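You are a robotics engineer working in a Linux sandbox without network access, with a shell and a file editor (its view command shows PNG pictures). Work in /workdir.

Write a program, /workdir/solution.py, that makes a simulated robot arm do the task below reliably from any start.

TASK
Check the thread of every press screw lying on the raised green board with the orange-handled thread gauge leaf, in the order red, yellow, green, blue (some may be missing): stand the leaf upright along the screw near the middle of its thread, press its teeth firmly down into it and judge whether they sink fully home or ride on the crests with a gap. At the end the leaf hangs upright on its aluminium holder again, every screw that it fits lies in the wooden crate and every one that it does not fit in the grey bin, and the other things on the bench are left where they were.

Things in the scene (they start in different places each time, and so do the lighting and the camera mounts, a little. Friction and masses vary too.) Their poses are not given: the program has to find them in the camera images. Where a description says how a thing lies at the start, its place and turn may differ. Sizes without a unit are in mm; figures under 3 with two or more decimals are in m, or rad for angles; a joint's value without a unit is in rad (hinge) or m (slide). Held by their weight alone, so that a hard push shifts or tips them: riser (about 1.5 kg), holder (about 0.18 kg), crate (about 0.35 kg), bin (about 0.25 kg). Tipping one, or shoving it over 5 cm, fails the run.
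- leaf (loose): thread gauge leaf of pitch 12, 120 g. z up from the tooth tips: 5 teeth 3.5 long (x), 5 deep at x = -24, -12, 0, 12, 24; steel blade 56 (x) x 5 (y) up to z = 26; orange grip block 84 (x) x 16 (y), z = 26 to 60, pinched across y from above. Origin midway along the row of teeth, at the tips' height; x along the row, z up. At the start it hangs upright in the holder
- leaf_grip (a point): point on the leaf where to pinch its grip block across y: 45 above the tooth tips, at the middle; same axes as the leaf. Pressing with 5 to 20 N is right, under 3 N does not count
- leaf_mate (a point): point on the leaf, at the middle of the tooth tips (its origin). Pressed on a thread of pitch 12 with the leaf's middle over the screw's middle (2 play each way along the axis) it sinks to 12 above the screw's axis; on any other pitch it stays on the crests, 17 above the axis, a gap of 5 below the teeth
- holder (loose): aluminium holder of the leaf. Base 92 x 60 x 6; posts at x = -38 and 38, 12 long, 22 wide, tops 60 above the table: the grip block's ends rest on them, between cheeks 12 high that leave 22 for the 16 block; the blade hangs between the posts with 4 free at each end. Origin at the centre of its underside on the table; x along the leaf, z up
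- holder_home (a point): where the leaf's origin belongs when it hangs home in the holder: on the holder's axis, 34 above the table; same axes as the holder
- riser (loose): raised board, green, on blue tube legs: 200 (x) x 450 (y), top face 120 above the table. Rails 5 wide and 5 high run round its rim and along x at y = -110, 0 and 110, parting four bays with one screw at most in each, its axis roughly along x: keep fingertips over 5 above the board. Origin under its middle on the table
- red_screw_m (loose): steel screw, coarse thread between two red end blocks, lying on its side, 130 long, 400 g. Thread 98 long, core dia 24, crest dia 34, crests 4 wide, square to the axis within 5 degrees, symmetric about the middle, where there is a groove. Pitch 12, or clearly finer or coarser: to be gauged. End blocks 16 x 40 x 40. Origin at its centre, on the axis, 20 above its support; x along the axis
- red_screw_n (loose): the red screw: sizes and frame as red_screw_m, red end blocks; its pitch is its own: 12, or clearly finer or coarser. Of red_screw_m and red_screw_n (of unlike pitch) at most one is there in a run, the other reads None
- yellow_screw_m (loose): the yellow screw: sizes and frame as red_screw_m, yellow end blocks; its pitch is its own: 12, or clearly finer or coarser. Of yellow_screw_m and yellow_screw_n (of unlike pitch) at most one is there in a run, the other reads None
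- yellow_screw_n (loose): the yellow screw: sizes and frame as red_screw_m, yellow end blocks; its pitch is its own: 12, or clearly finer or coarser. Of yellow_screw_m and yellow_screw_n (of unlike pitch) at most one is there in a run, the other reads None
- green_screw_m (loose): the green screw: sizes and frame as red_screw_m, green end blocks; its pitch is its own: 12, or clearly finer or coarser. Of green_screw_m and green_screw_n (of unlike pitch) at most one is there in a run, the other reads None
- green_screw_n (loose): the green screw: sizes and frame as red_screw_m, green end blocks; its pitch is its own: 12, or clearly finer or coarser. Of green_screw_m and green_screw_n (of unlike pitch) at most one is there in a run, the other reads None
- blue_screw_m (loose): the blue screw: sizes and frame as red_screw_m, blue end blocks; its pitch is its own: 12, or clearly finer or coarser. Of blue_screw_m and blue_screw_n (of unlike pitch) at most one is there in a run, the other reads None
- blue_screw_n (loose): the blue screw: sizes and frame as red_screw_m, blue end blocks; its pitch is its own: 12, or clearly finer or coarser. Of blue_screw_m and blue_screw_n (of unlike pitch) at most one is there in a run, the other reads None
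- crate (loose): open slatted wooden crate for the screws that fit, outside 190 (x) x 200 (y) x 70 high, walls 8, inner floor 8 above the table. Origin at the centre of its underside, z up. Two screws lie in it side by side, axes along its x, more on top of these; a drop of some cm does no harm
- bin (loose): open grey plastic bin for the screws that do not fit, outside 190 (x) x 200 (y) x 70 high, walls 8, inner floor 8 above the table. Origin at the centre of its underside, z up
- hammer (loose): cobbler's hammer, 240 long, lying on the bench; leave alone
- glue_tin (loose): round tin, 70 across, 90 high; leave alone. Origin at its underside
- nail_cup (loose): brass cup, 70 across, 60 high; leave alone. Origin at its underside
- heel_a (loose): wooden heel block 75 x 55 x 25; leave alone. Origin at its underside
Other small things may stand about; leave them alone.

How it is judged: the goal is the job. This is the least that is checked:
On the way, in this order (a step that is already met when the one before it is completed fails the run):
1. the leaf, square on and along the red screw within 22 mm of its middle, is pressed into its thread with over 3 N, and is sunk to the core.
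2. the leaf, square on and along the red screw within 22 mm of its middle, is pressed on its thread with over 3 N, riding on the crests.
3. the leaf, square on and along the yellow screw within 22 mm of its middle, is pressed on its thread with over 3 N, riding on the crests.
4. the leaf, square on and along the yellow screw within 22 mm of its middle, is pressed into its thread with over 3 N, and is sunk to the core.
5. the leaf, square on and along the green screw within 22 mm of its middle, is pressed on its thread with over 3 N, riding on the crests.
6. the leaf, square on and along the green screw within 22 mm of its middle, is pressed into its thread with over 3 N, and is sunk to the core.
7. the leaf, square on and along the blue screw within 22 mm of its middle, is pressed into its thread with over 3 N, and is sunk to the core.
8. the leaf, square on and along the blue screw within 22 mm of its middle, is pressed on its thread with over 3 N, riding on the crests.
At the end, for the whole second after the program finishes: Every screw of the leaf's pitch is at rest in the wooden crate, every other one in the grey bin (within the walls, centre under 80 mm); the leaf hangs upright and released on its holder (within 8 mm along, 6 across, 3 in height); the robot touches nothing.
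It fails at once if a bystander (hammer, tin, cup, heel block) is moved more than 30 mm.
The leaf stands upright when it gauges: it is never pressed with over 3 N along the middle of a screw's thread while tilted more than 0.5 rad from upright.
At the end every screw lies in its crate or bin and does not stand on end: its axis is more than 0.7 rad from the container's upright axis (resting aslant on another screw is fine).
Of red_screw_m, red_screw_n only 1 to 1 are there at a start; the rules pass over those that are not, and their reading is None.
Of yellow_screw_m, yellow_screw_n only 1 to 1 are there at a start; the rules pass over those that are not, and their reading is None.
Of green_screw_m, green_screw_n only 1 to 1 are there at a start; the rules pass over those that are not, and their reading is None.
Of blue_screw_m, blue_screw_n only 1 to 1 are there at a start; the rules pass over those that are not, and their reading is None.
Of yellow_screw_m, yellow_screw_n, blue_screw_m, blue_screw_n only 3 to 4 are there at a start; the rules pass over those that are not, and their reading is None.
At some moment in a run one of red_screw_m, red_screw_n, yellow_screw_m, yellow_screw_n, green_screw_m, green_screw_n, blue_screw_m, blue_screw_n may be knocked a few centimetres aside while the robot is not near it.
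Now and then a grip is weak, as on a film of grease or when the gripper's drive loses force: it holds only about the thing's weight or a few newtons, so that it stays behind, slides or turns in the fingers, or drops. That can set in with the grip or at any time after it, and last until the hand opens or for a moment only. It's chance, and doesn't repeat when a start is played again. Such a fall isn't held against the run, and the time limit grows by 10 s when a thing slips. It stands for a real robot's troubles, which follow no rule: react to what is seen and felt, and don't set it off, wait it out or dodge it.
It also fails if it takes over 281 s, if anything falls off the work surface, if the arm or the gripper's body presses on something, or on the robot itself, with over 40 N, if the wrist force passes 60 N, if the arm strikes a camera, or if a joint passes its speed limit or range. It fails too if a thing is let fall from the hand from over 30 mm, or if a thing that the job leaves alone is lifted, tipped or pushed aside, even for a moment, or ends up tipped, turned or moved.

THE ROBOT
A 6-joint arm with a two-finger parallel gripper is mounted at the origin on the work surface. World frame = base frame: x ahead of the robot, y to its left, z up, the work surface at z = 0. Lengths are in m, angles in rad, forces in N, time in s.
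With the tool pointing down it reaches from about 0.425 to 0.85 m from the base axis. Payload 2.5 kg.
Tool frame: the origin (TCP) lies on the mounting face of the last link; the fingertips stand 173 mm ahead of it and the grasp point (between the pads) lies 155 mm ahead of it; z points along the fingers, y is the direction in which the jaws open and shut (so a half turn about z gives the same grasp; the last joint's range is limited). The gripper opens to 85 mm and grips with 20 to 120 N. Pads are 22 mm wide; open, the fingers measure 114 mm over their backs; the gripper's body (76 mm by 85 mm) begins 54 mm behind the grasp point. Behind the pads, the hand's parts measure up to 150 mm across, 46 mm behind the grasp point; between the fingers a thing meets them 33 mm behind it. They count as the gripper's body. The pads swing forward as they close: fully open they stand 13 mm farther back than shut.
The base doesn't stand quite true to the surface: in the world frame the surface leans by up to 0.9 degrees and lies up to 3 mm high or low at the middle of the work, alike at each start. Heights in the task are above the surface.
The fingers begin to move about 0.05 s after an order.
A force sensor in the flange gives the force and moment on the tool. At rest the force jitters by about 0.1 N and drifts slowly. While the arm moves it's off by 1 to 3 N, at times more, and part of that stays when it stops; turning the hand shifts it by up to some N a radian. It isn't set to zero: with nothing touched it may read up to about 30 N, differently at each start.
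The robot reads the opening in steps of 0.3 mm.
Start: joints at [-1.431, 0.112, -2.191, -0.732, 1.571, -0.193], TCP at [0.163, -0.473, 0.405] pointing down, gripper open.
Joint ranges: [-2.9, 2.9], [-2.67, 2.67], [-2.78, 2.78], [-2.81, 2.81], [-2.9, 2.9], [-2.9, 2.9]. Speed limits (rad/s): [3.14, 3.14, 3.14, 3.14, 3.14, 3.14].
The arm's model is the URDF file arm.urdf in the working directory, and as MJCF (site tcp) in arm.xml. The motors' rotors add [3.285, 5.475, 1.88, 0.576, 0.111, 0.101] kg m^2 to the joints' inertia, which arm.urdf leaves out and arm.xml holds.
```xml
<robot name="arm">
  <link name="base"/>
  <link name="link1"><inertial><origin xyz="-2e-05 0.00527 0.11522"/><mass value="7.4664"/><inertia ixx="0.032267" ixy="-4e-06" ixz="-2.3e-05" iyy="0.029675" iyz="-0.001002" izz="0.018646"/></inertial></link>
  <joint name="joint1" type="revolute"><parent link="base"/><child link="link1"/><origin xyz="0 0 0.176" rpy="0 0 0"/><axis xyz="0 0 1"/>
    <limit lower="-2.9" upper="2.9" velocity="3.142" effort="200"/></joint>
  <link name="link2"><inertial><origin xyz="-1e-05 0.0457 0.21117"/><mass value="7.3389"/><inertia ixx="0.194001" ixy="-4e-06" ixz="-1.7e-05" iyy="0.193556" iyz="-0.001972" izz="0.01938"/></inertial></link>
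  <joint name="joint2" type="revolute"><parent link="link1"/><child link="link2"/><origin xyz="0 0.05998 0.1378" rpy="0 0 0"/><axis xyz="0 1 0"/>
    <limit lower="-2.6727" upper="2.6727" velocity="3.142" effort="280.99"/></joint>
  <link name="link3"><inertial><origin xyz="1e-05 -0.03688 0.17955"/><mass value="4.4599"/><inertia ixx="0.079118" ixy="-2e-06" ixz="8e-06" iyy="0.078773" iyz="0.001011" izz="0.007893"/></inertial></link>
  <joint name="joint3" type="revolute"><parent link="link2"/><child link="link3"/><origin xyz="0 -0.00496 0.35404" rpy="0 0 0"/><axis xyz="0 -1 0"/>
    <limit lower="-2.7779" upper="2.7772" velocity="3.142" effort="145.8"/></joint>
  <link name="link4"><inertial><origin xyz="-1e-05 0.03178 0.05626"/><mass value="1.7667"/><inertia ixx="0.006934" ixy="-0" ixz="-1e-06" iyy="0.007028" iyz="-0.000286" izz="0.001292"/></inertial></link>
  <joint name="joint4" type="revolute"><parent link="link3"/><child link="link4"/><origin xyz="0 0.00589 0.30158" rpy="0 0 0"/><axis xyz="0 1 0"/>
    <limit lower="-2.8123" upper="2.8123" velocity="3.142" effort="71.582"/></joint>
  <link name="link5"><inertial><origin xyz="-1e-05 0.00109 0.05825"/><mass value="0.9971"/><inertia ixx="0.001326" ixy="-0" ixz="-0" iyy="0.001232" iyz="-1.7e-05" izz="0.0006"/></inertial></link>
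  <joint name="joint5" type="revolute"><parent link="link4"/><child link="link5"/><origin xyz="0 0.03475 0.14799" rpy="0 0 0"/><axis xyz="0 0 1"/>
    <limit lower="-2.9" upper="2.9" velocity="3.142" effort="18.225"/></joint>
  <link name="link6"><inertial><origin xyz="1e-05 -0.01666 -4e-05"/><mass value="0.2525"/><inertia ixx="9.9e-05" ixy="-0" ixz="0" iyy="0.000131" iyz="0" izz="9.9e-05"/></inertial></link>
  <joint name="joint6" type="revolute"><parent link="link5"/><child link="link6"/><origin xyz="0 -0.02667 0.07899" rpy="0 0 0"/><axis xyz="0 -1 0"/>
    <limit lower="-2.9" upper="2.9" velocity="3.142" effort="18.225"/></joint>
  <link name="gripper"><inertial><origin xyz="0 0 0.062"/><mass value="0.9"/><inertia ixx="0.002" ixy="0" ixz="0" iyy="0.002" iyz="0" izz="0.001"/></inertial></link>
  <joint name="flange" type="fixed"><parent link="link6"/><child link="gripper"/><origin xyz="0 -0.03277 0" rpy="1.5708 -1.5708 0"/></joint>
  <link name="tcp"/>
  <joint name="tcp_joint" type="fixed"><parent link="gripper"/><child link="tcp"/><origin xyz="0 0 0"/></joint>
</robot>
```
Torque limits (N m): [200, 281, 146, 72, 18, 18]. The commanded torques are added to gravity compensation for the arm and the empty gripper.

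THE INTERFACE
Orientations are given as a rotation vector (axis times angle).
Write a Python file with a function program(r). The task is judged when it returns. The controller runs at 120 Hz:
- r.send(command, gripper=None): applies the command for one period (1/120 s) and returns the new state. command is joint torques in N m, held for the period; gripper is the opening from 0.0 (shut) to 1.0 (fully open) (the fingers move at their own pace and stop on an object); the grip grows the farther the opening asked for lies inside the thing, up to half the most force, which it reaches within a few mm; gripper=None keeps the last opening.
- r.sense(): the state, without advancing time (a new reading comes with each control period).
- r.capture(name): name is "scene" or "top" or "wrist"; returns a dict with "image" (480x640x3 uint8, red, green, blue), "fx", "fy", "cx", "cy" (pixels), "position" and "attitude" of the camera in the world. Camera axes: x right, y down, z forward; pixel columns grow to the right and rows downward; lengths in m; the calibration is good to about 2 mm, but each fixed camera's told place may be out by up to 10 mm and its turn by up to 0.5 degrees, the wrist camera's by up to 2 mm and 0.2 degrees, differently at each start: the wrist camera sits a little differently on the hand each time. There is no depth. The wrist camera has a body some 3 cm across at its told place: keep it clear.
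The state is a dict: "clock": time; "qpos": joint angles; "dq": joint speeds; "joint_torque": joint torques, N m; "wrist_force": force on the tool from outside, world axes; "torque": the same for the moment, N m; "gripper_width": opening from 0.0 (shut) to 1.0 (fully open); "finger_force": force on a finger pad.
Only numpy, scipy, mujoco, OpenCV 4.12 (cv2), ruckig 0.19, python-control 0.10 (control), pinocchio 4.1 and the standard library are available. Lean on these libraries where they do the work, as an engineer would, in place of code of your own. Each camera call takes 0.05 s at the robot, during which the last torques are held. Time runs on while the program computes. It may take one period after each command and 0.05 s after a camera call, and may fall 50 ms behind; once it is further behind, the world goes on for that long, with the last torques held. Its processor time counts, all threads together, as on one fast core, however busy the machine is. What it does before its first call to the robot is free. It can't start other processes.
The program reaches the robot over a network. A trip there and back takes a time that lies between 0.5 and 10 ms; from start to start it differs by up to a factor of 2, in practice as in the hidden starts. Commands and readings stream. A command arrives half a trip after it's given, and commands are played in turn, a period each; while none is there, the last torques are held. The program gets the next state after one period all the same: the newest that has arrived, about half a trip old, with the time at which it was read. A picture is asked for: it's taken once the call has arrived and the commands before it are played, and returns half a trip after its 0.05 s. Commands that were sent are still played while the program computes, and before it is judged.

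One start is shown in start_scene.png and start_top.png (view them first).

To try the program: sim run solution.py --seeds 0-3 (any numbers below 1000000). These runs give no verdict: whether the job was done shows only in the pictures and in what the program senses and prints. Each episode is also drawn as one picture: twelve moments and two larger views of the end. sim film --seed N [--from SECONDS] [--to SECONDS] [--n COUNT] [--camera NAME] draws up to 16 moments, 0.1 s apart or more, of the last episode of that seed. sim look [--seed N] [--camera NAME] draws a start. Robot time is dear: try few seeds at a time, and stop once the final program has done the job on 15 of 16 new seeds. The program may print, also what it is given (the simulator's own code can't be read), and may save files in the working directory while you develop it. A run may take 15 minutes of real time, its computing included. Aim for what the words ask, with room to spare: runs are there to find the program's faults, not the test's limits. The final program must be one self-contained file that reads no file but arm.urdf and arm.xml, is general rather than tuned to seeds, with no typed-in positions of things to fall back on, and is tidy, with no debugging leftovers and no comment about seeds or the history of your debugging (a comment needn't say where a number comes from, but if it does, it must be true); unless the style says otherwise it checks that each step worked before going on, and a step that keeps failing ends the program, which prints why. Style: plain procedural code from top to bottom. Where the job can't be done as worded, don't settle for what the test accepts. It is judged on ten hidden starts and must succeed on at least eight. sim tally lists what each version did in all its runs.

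```bash
cd /workdir; ls -la; cat arm.xml; sim --help; nproc
```

View /workdir/start_scene.png

View /workdir/start_top.png

```text
total 856
drwxr-xr-x  3 agent agent   4096 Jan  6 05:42 .
drwxr-xr-x 23 root  root    4096 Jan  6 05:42 ..
-rw-r--r--  1 agent agent   3060 Jan  1  1970 arm.urdf
-rw-r--r--  1 agent agent   2098 Jan  1  1970 arm.xml
drwxr-xr-x  2 agent agent   4096 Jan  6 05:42 pics
-rw-r--r--  1 agent agent 460581 Jan  1  1970 start_scene.png
-rw-r--r--  1 agent agent 392406 Jan  1  1970 start_top.png
<mujoco model="arm">
  <compiler angle="radian" eulerseq="XYZ"/>
  <worldbody>
    <body name="link1" pos="0 0 0.176" euler="0 0 0">
      <joint name="joint1" axis="0 0 1" range="-2.9 2.9" armature="3.28"/>
      <inertial pos="-2e-05 0.00527 0.11522" mass="7.4664" fullinertia="0.032267 0.029675 0.018646 -4e-06 -2.3e-05 -0.001002"/>
      <body name="link2" pos="0 0.05998 0.1378" euler="0 0 0">
        <joint name="joint2" axis="0 1 0" range="-2.6727 2.6727" armature="5.47"/>
        <inertial pos="-1e-05 0.0457 0.21117" mass="7.3389" fullinertia="0.194001 0.193556 0.01938 -4e-06 -1.7e-05 -0.001972"/>
        <body name="link3" pos="0 -0.00496 0.35404" euler="0 0 0">
          <joint name="joint3" axis="0 -1 0" range="-2.7779 2.7772" armature="1.88"/>
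          <inertial pos="1e-05 -0.03688 0.17955" mass="4.4599" fullinertia="0.079118 0.078773 0.007893 -2e-06 8e-06 0.001011"/>
          <body name="link4" pos="0 0.00589 0.30158" euler="0 0 0">
            <joint name="joint4" axis="0 1 0" range="-2.8123 2.8123" armature="0.576"/>
            <inertial pos="-1e-05 0.03178 0.05626" mass="1.7667" fullinertia="0.006934 0.007028 0.001292 -0 -1e-06 -0.000286"/>
            <body name="link5" pos="0 0.03475 0.14799" euler="0 0 0">
              <joint name="joint5" axis="0 0 1" range="-2.9 2.9" armature="0.111"/>
              <inertial pos="-1e-05 0.00109 0.05825" mass="0.9971" fullinertia="0.001326 0.001232 0.0006 -0 -0 -1.7e-05"/>
              <body name="link6" pos="0 -0.02667 0.07899" euler="0 0 0">
                <joint name="joint6" axis="0 -1 0" range="-2.9 2.9" armature="0.101"/>
                <inertial pos="1e-05 -0.01666 -4e-05" mass="0.2525" fullinertia="9.9e-05 0.000131 9.9e-05 -0 0 0"/>
                <body name="gripper" pos="0 -0.03277 0" euler="1.5708 -1.5708 0">
                  <inertial pos="0 0 0.062" mass="0.9" diaginertia="0.002 0.002 0.001"/>
                  <site name="tcp" pos="0 0 0"/>
                </body>
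              </body>
            </body>
          </body>
        </body>
      </body>
    </body>
  </worldbody>
</mujoco>usage: sim [-h] {run,look,film,tally} ...

positional arguments:
  {run,look,film,tally}

options:
  -h, --help            show this help message and exit
4
```

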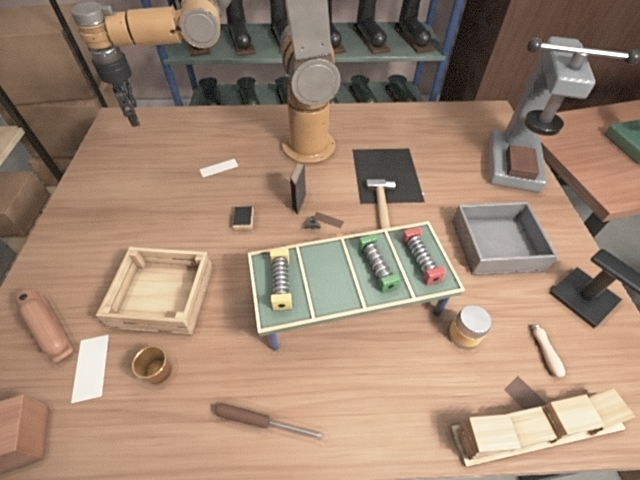

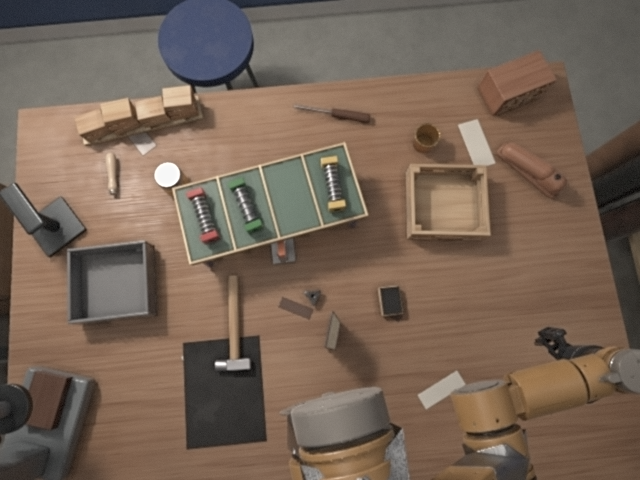

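```bash
cd /workdir; sim run -h; sim look -h; sim film -h; sim tally; for s in 1 2 3 4 5 6; do sim look --seed $s --camera top; done; ls pics; python3 -c "import cv2,mujoco,pinocchio,ruckig;print(mujoco.__version__)"
```

```text
usage: sim run [-h] [--seeds SEEDS] [--film] program

positional arguments:
  program

options:
  -h, --help     show this help message and exit
  --seeds SEEDS
  --film
usage: sim look [-h] [--seed SEED] [--camera CAMERA]

options:
  -h, --help       show this help message and exit
  --seed SEED
  --camera CAMERA
usage: sim film [-h] [--seed SEED] [--from START] [--to STOP] [--n N]
                [--camera CAMERA]

options:
  -h, --help       show this help message and exit
  --seed SEED
  --from START
  --to STOP
  --n N
  --camera CAMERA
no runs yet
picture: /workdir/pics/look_1.png
picture: /workdir/pics/look_2.png
picture: /workdir/pics/look_3.png
picture: /workdir/pics/look_4.png
picture: /workdir/pics/look_5.png
picture: /workdir/pics/look_6.png
look_1.png
look_2.png
look_3.png
look_4.png
look_5.png
look_6.png
3.10.0
```

```bash
cd /workdir; for s in 7 8 9 10 11 12; do sim look --seed $s --camera top >/dev/null; done; python3 -c "
import cv2,numpy as np
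im=[cv2.imread(f'pics/look_{i}.png') for i in range(1,13)]
print(im[0].shape)
cv2.imwrite('m1.png',np.vstack([np.hstack(im[0:3]),np.hstack(im[3:6])]))
cv2.imwrite('m2.png',np.vstack([np.hstack(im[6:9]),np.hstack(im[9:12])]))
"
```

View /workdir/m1.png

View /workdir/m2.png

```text
(480, 640, 3)
```

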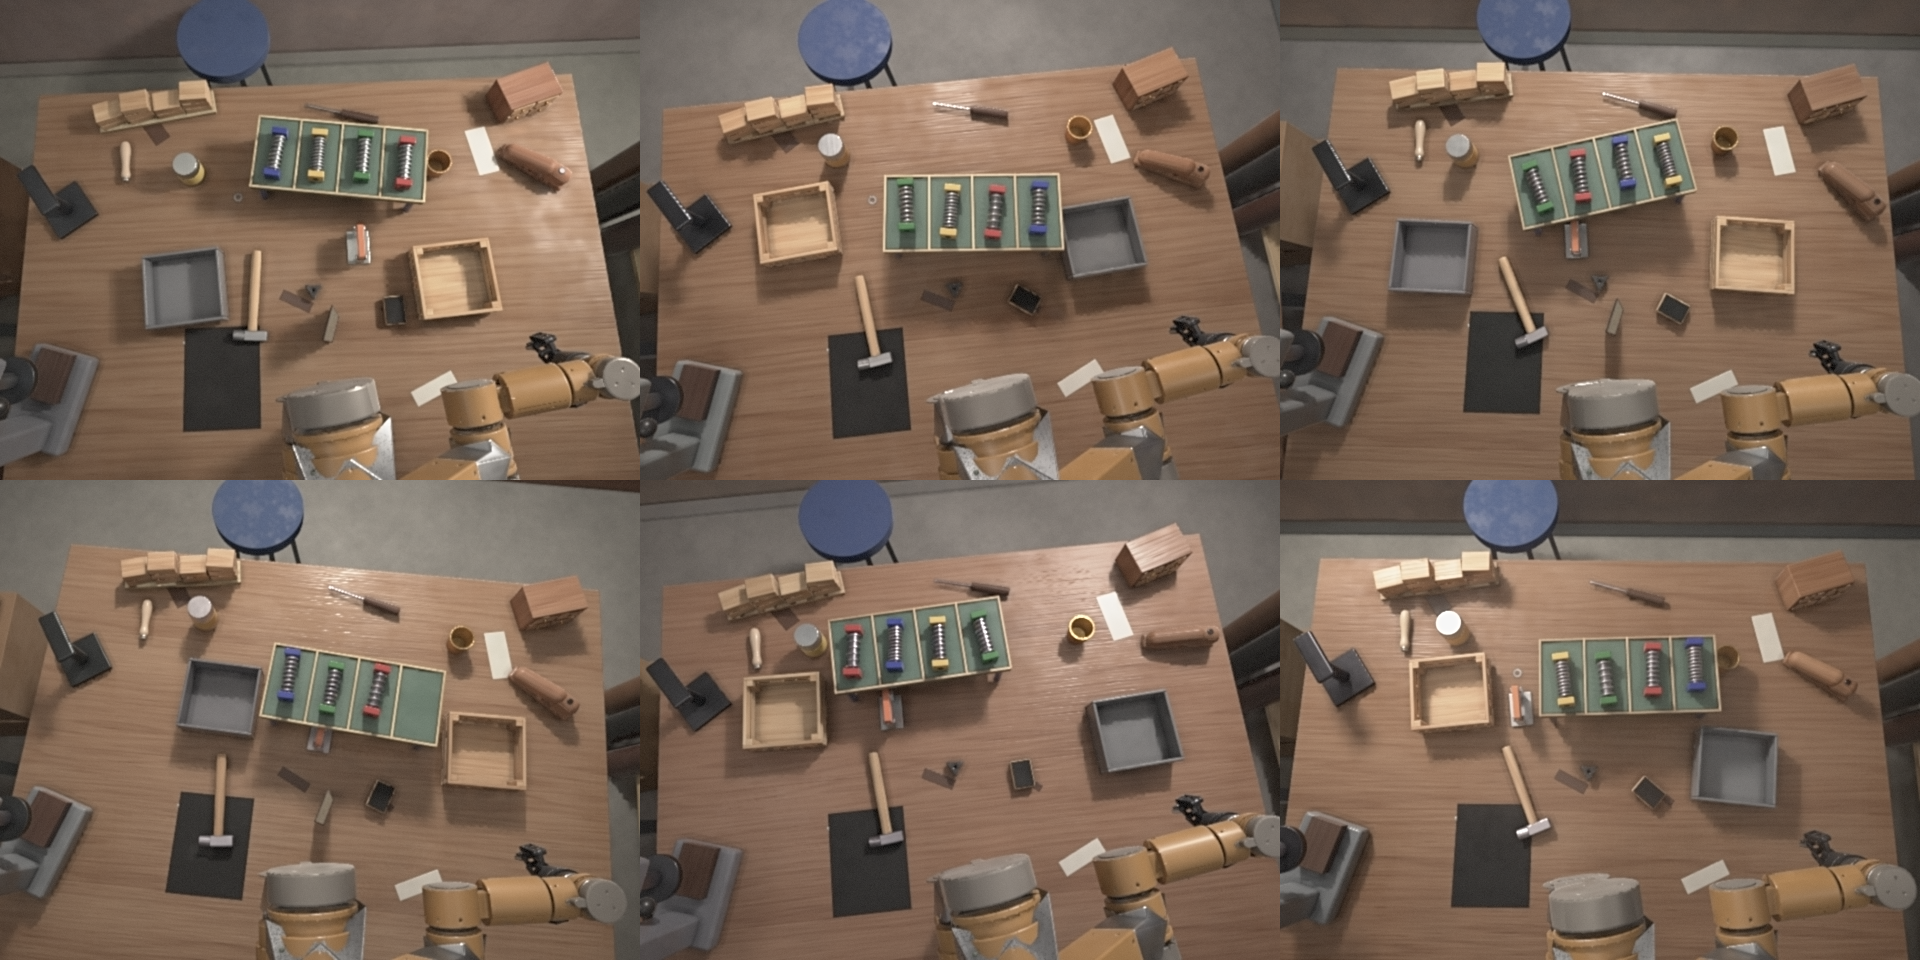

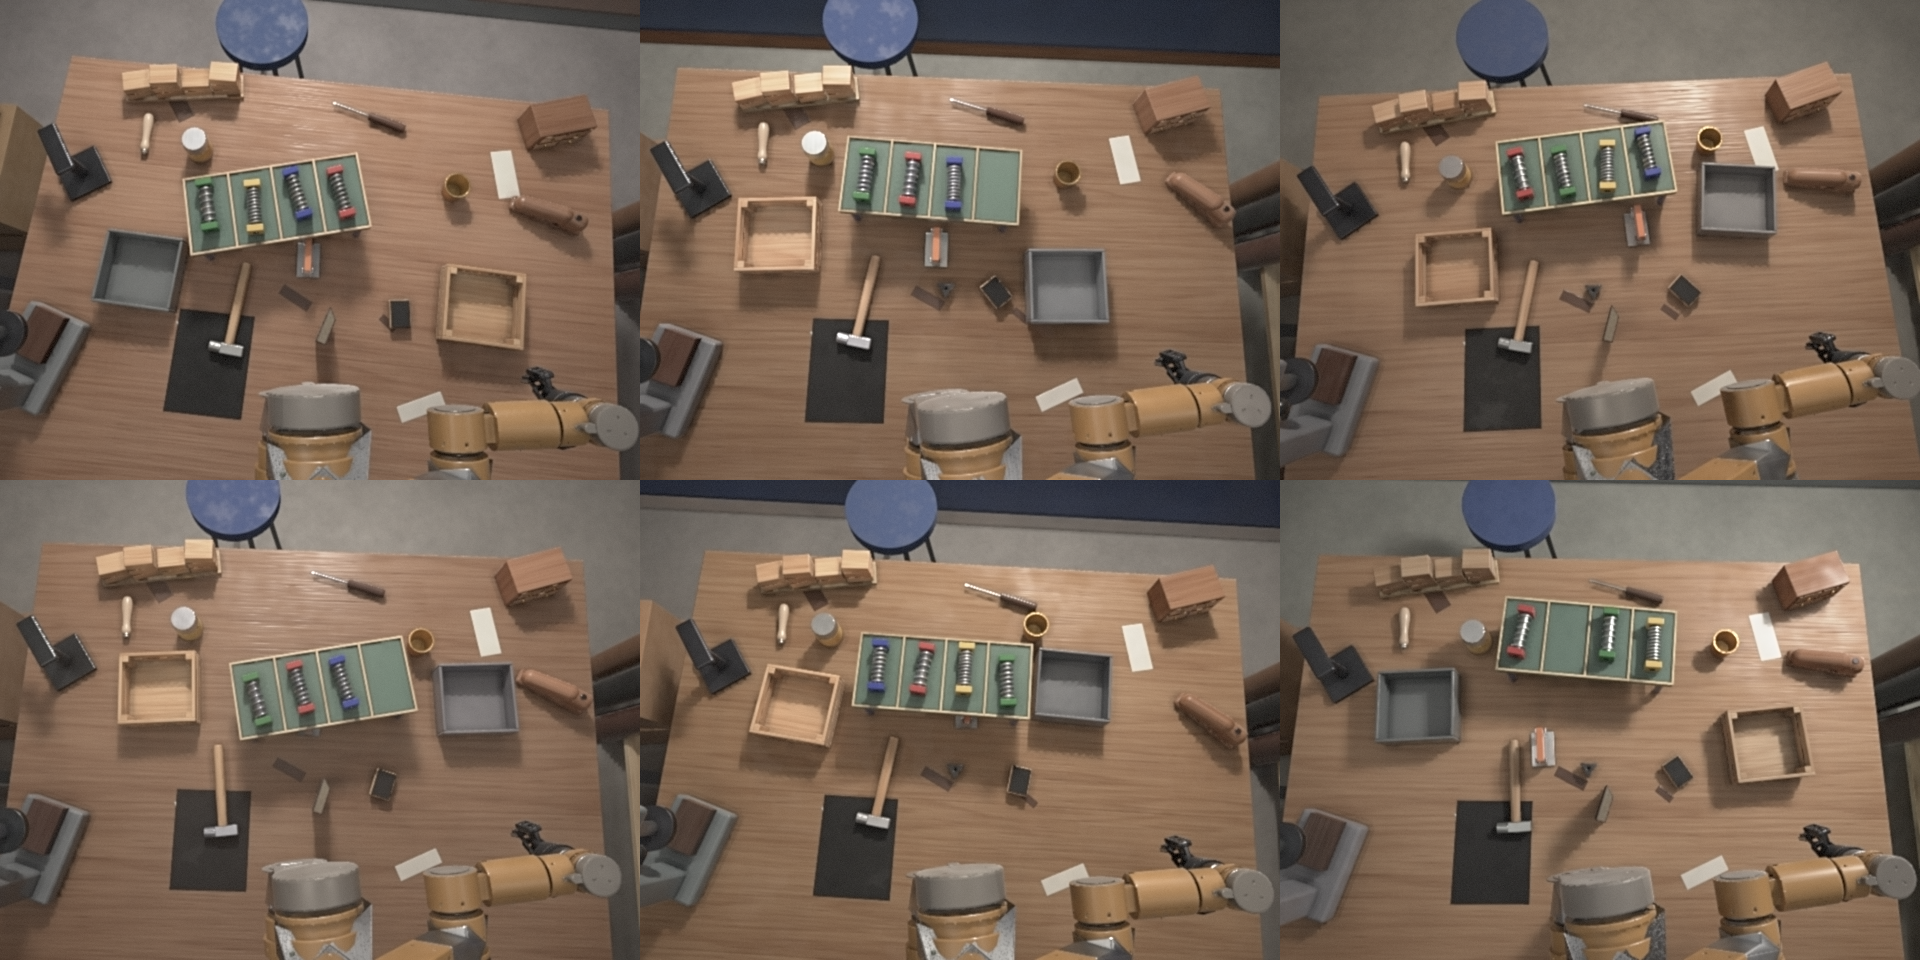

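```bash
cd /workdir; mkdir -p d; cat > probe0.py <<'E'
import numpy as np, pickle, time
def program(r):
    np.set_printoptions(precision=4,suppress=True)
    s=r.sense(); print(s)
    for n in ['scene','top','wrist']:
        c=r.capture(n); print(n,{k:v for k,v in c.items() if k!='image'})
        import cv2; cv2.imwrite(f'd/p0_{n}.png',c['image'][...,::-1])
    for i in range(5):
        s=r.send(np.zeros(6)); print(s['clock'],s['qpos'],s['dq'],s['joint_torque'])
E
sim run probe0.py --seeds 2; sim look --seed 2 --camera scene
```

```text
seed 2: ran (1.52 s)
  peaks (forces smoothed over 0.04 s; joint_speed as a share of its limit): {'wrist_N': 1.33, 'joint_speed': 0.03}
  printed:
    {'clock': 0.0, 'qpos': array([-1.4306,  0.1163, -2.1984, -0.7269,  1.5708, -0.1925]), 'dq': array([-0.001 , -0.0013,  0.002 ,  0.0011,  0.0019, -0.0024]), 'joint_torque': array([  0.2482, -25.1768,  20.3187,  -6.1115,   0.0116,  -0.0086]), 'wrist_force': array([ -0.6146,  -5.7969, -22.8342]), 'torque': array([ 0.1305, -0.344 ,  0.0847]), 'finger_force': 0.0, 'gripper_width': 1.0005737704918034}
    scene {'fx': 376.34612657555624, 'fy': 376.34612657555624, 'cx': 319.53095725359105, 'cy': 232.2910738256108, 'position': array([ 1.0717, -0.0026,  0.8459]), 'attitude': array([-1.851 , -1.8331,  0.638 ])}
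    top {'fx': 460.023503122899, 'fy': 460.023503122899, 'cx': 313.58833394873193, 'cy': 239.33737104987497, 'position': array([0.2612, 0.0168, 1.2559]), 'attitude': array([-2.002 ,  2.2375, -0.2211])}
    wrist {'fx': 424.88160266836564, 'fy': 424.88160266836564, 'cx': 319.8496483030118, 'cy': 236.67717210458582, 'position': array([ 0.1702, -0.545 ,  0.3675]), 'attitude': array([ 0.5081, -3.0159, -0.467 ])}
    0.175 [-1.4306  0.1163 -2.1984 -0.7269  1.5708 -0.1925] [ 0.0009 -0.0018  0.0018  0.0003 -0.0024 -0.0008] [  0.2626 -24.8547  19.9022  -5.5359   0.0136  -0.0181]
    0.1833 [-1.4306  0.1163 -2.1984 -0.7269  1.5708 -0.1925] [ 0.0001  0.0012  0.0022 -0.0001 -0.002  -0.0011] [  0.24   -24.8618  19.9152  -5.5415   0.0104  -0.02  ]
    0.1917 [-1.4306  0.1163 -2.1984 -0.7269  1.5708 -0.1925] [ 0.0034 -0.0006 -0.001   0.0001  0.0027  0.0008] [  0.2425 -24.8529  19.8829  -5.5587   0.0164   0.0025]
    0.2 [-1.4306  0.1163 -2.1984 -0.7269  1.5708 -0.1925] [ 0.0024  0.0015 -0.002   0.0029 -0.0002 -0.0007] [  0.241  -24.8799  19.897   -5.538    0.0259   0.0125]
    0.2083 [-1.4306  0.1163 -2.1984 -0.7269  1.5708 -0.1925] [ 0.0037 -0.0017 -0.0002 -0.0007 -0.0004  0.0014] [  0.236  -24.8627  19.9021  -5.5302   0.0097   0.0018]
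seed 2 drawn, picture: /workdir/pics/film_1_2.png
1 run
picture: /workdir/pics/look_13.png
```

View /workdir/d/p0_wrist.png

View /workdir/pics/film_1_2.png

```bash
cd /workdir; python3 -c "
import mujoco,numpy as np
from scipy.spatial.transform import Rotation as R
np.set_printoptions(precision=4,suppress=True)
m=mujoco.MjModel.from_xml_path('arm.xml');d=mujoco.MjData(m)
d.qpos[:]=[-1.4306,  0.1163, -2.1984, -0.7269,  1.5708, -0.1925];mujoco.mj_forward(m,d)
p=d.site_xpos[0];Rm=d.site_xmat[0].reshape(3,3);print(p,Rm)
print(Rm.T@(np.array([ 0.1702, -0.545 ,  0.3675])-p)); print(Rm.T@R.from_rotvec([ 0.5081, -3.0159, -0.467 ]).as_matrix())
print(R.from_rotvec([-2.002 ,  2.2375, -0.2211]).as_matrix())
print(d.xpos, d.qfrc_bias)
"
```

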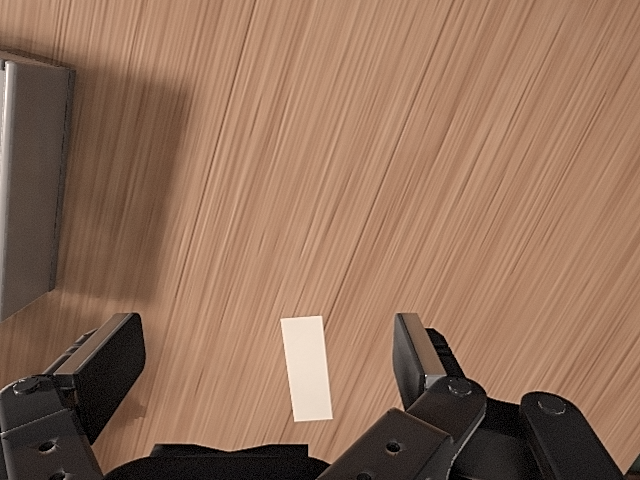

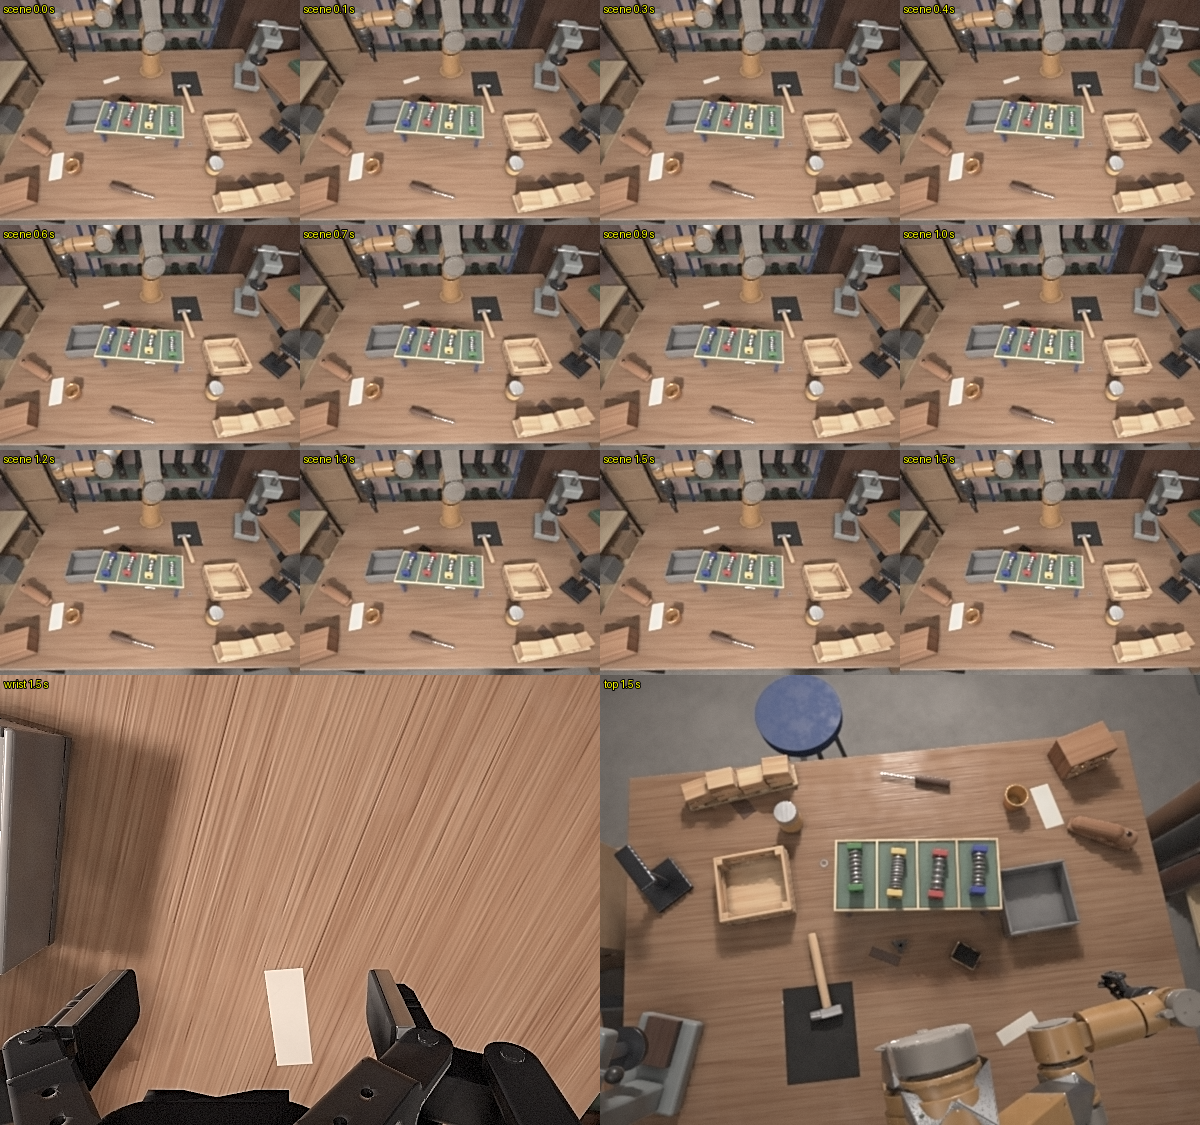

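```text
[ 0.163  -0.4708  0.3979] [[ 0.3266 -0.9452 -0.0024]
 [-0.945  -0.3266  0.0168]
 [-0.0167 -0.0033 -0.9999]]
[0.073  0.0176 0.0292]
[[ 0.0007 -0.9582 -0.286 ]
 [ 1.      0.0006  0.0004]
 [-0.0002 -0.286   0.9582]]
[[-0.1108 -0.9747  0.1944]
 [-0.9938  0.1086 -0.0218]
 [ 0.0001 -0.1956 -0.9807]]
[[ 0.      0.      0.    ]
 [ 0.      0.      0.176 ]
 [ 0.0594  0.0084  0.3138]
 [ 0.0602 -0.033   0.6654]
 [ 0.0971 -0.2519  0.4612]
 [ 0.1521 -0.3936  0.4587]
 [ 0.1631 -0.4713  0.4307]
 [ 0.163  -0.4708  0.3979]] [  0.     -24.9827  19.8436  -5.5379  -0.0001  -0.    ]
```

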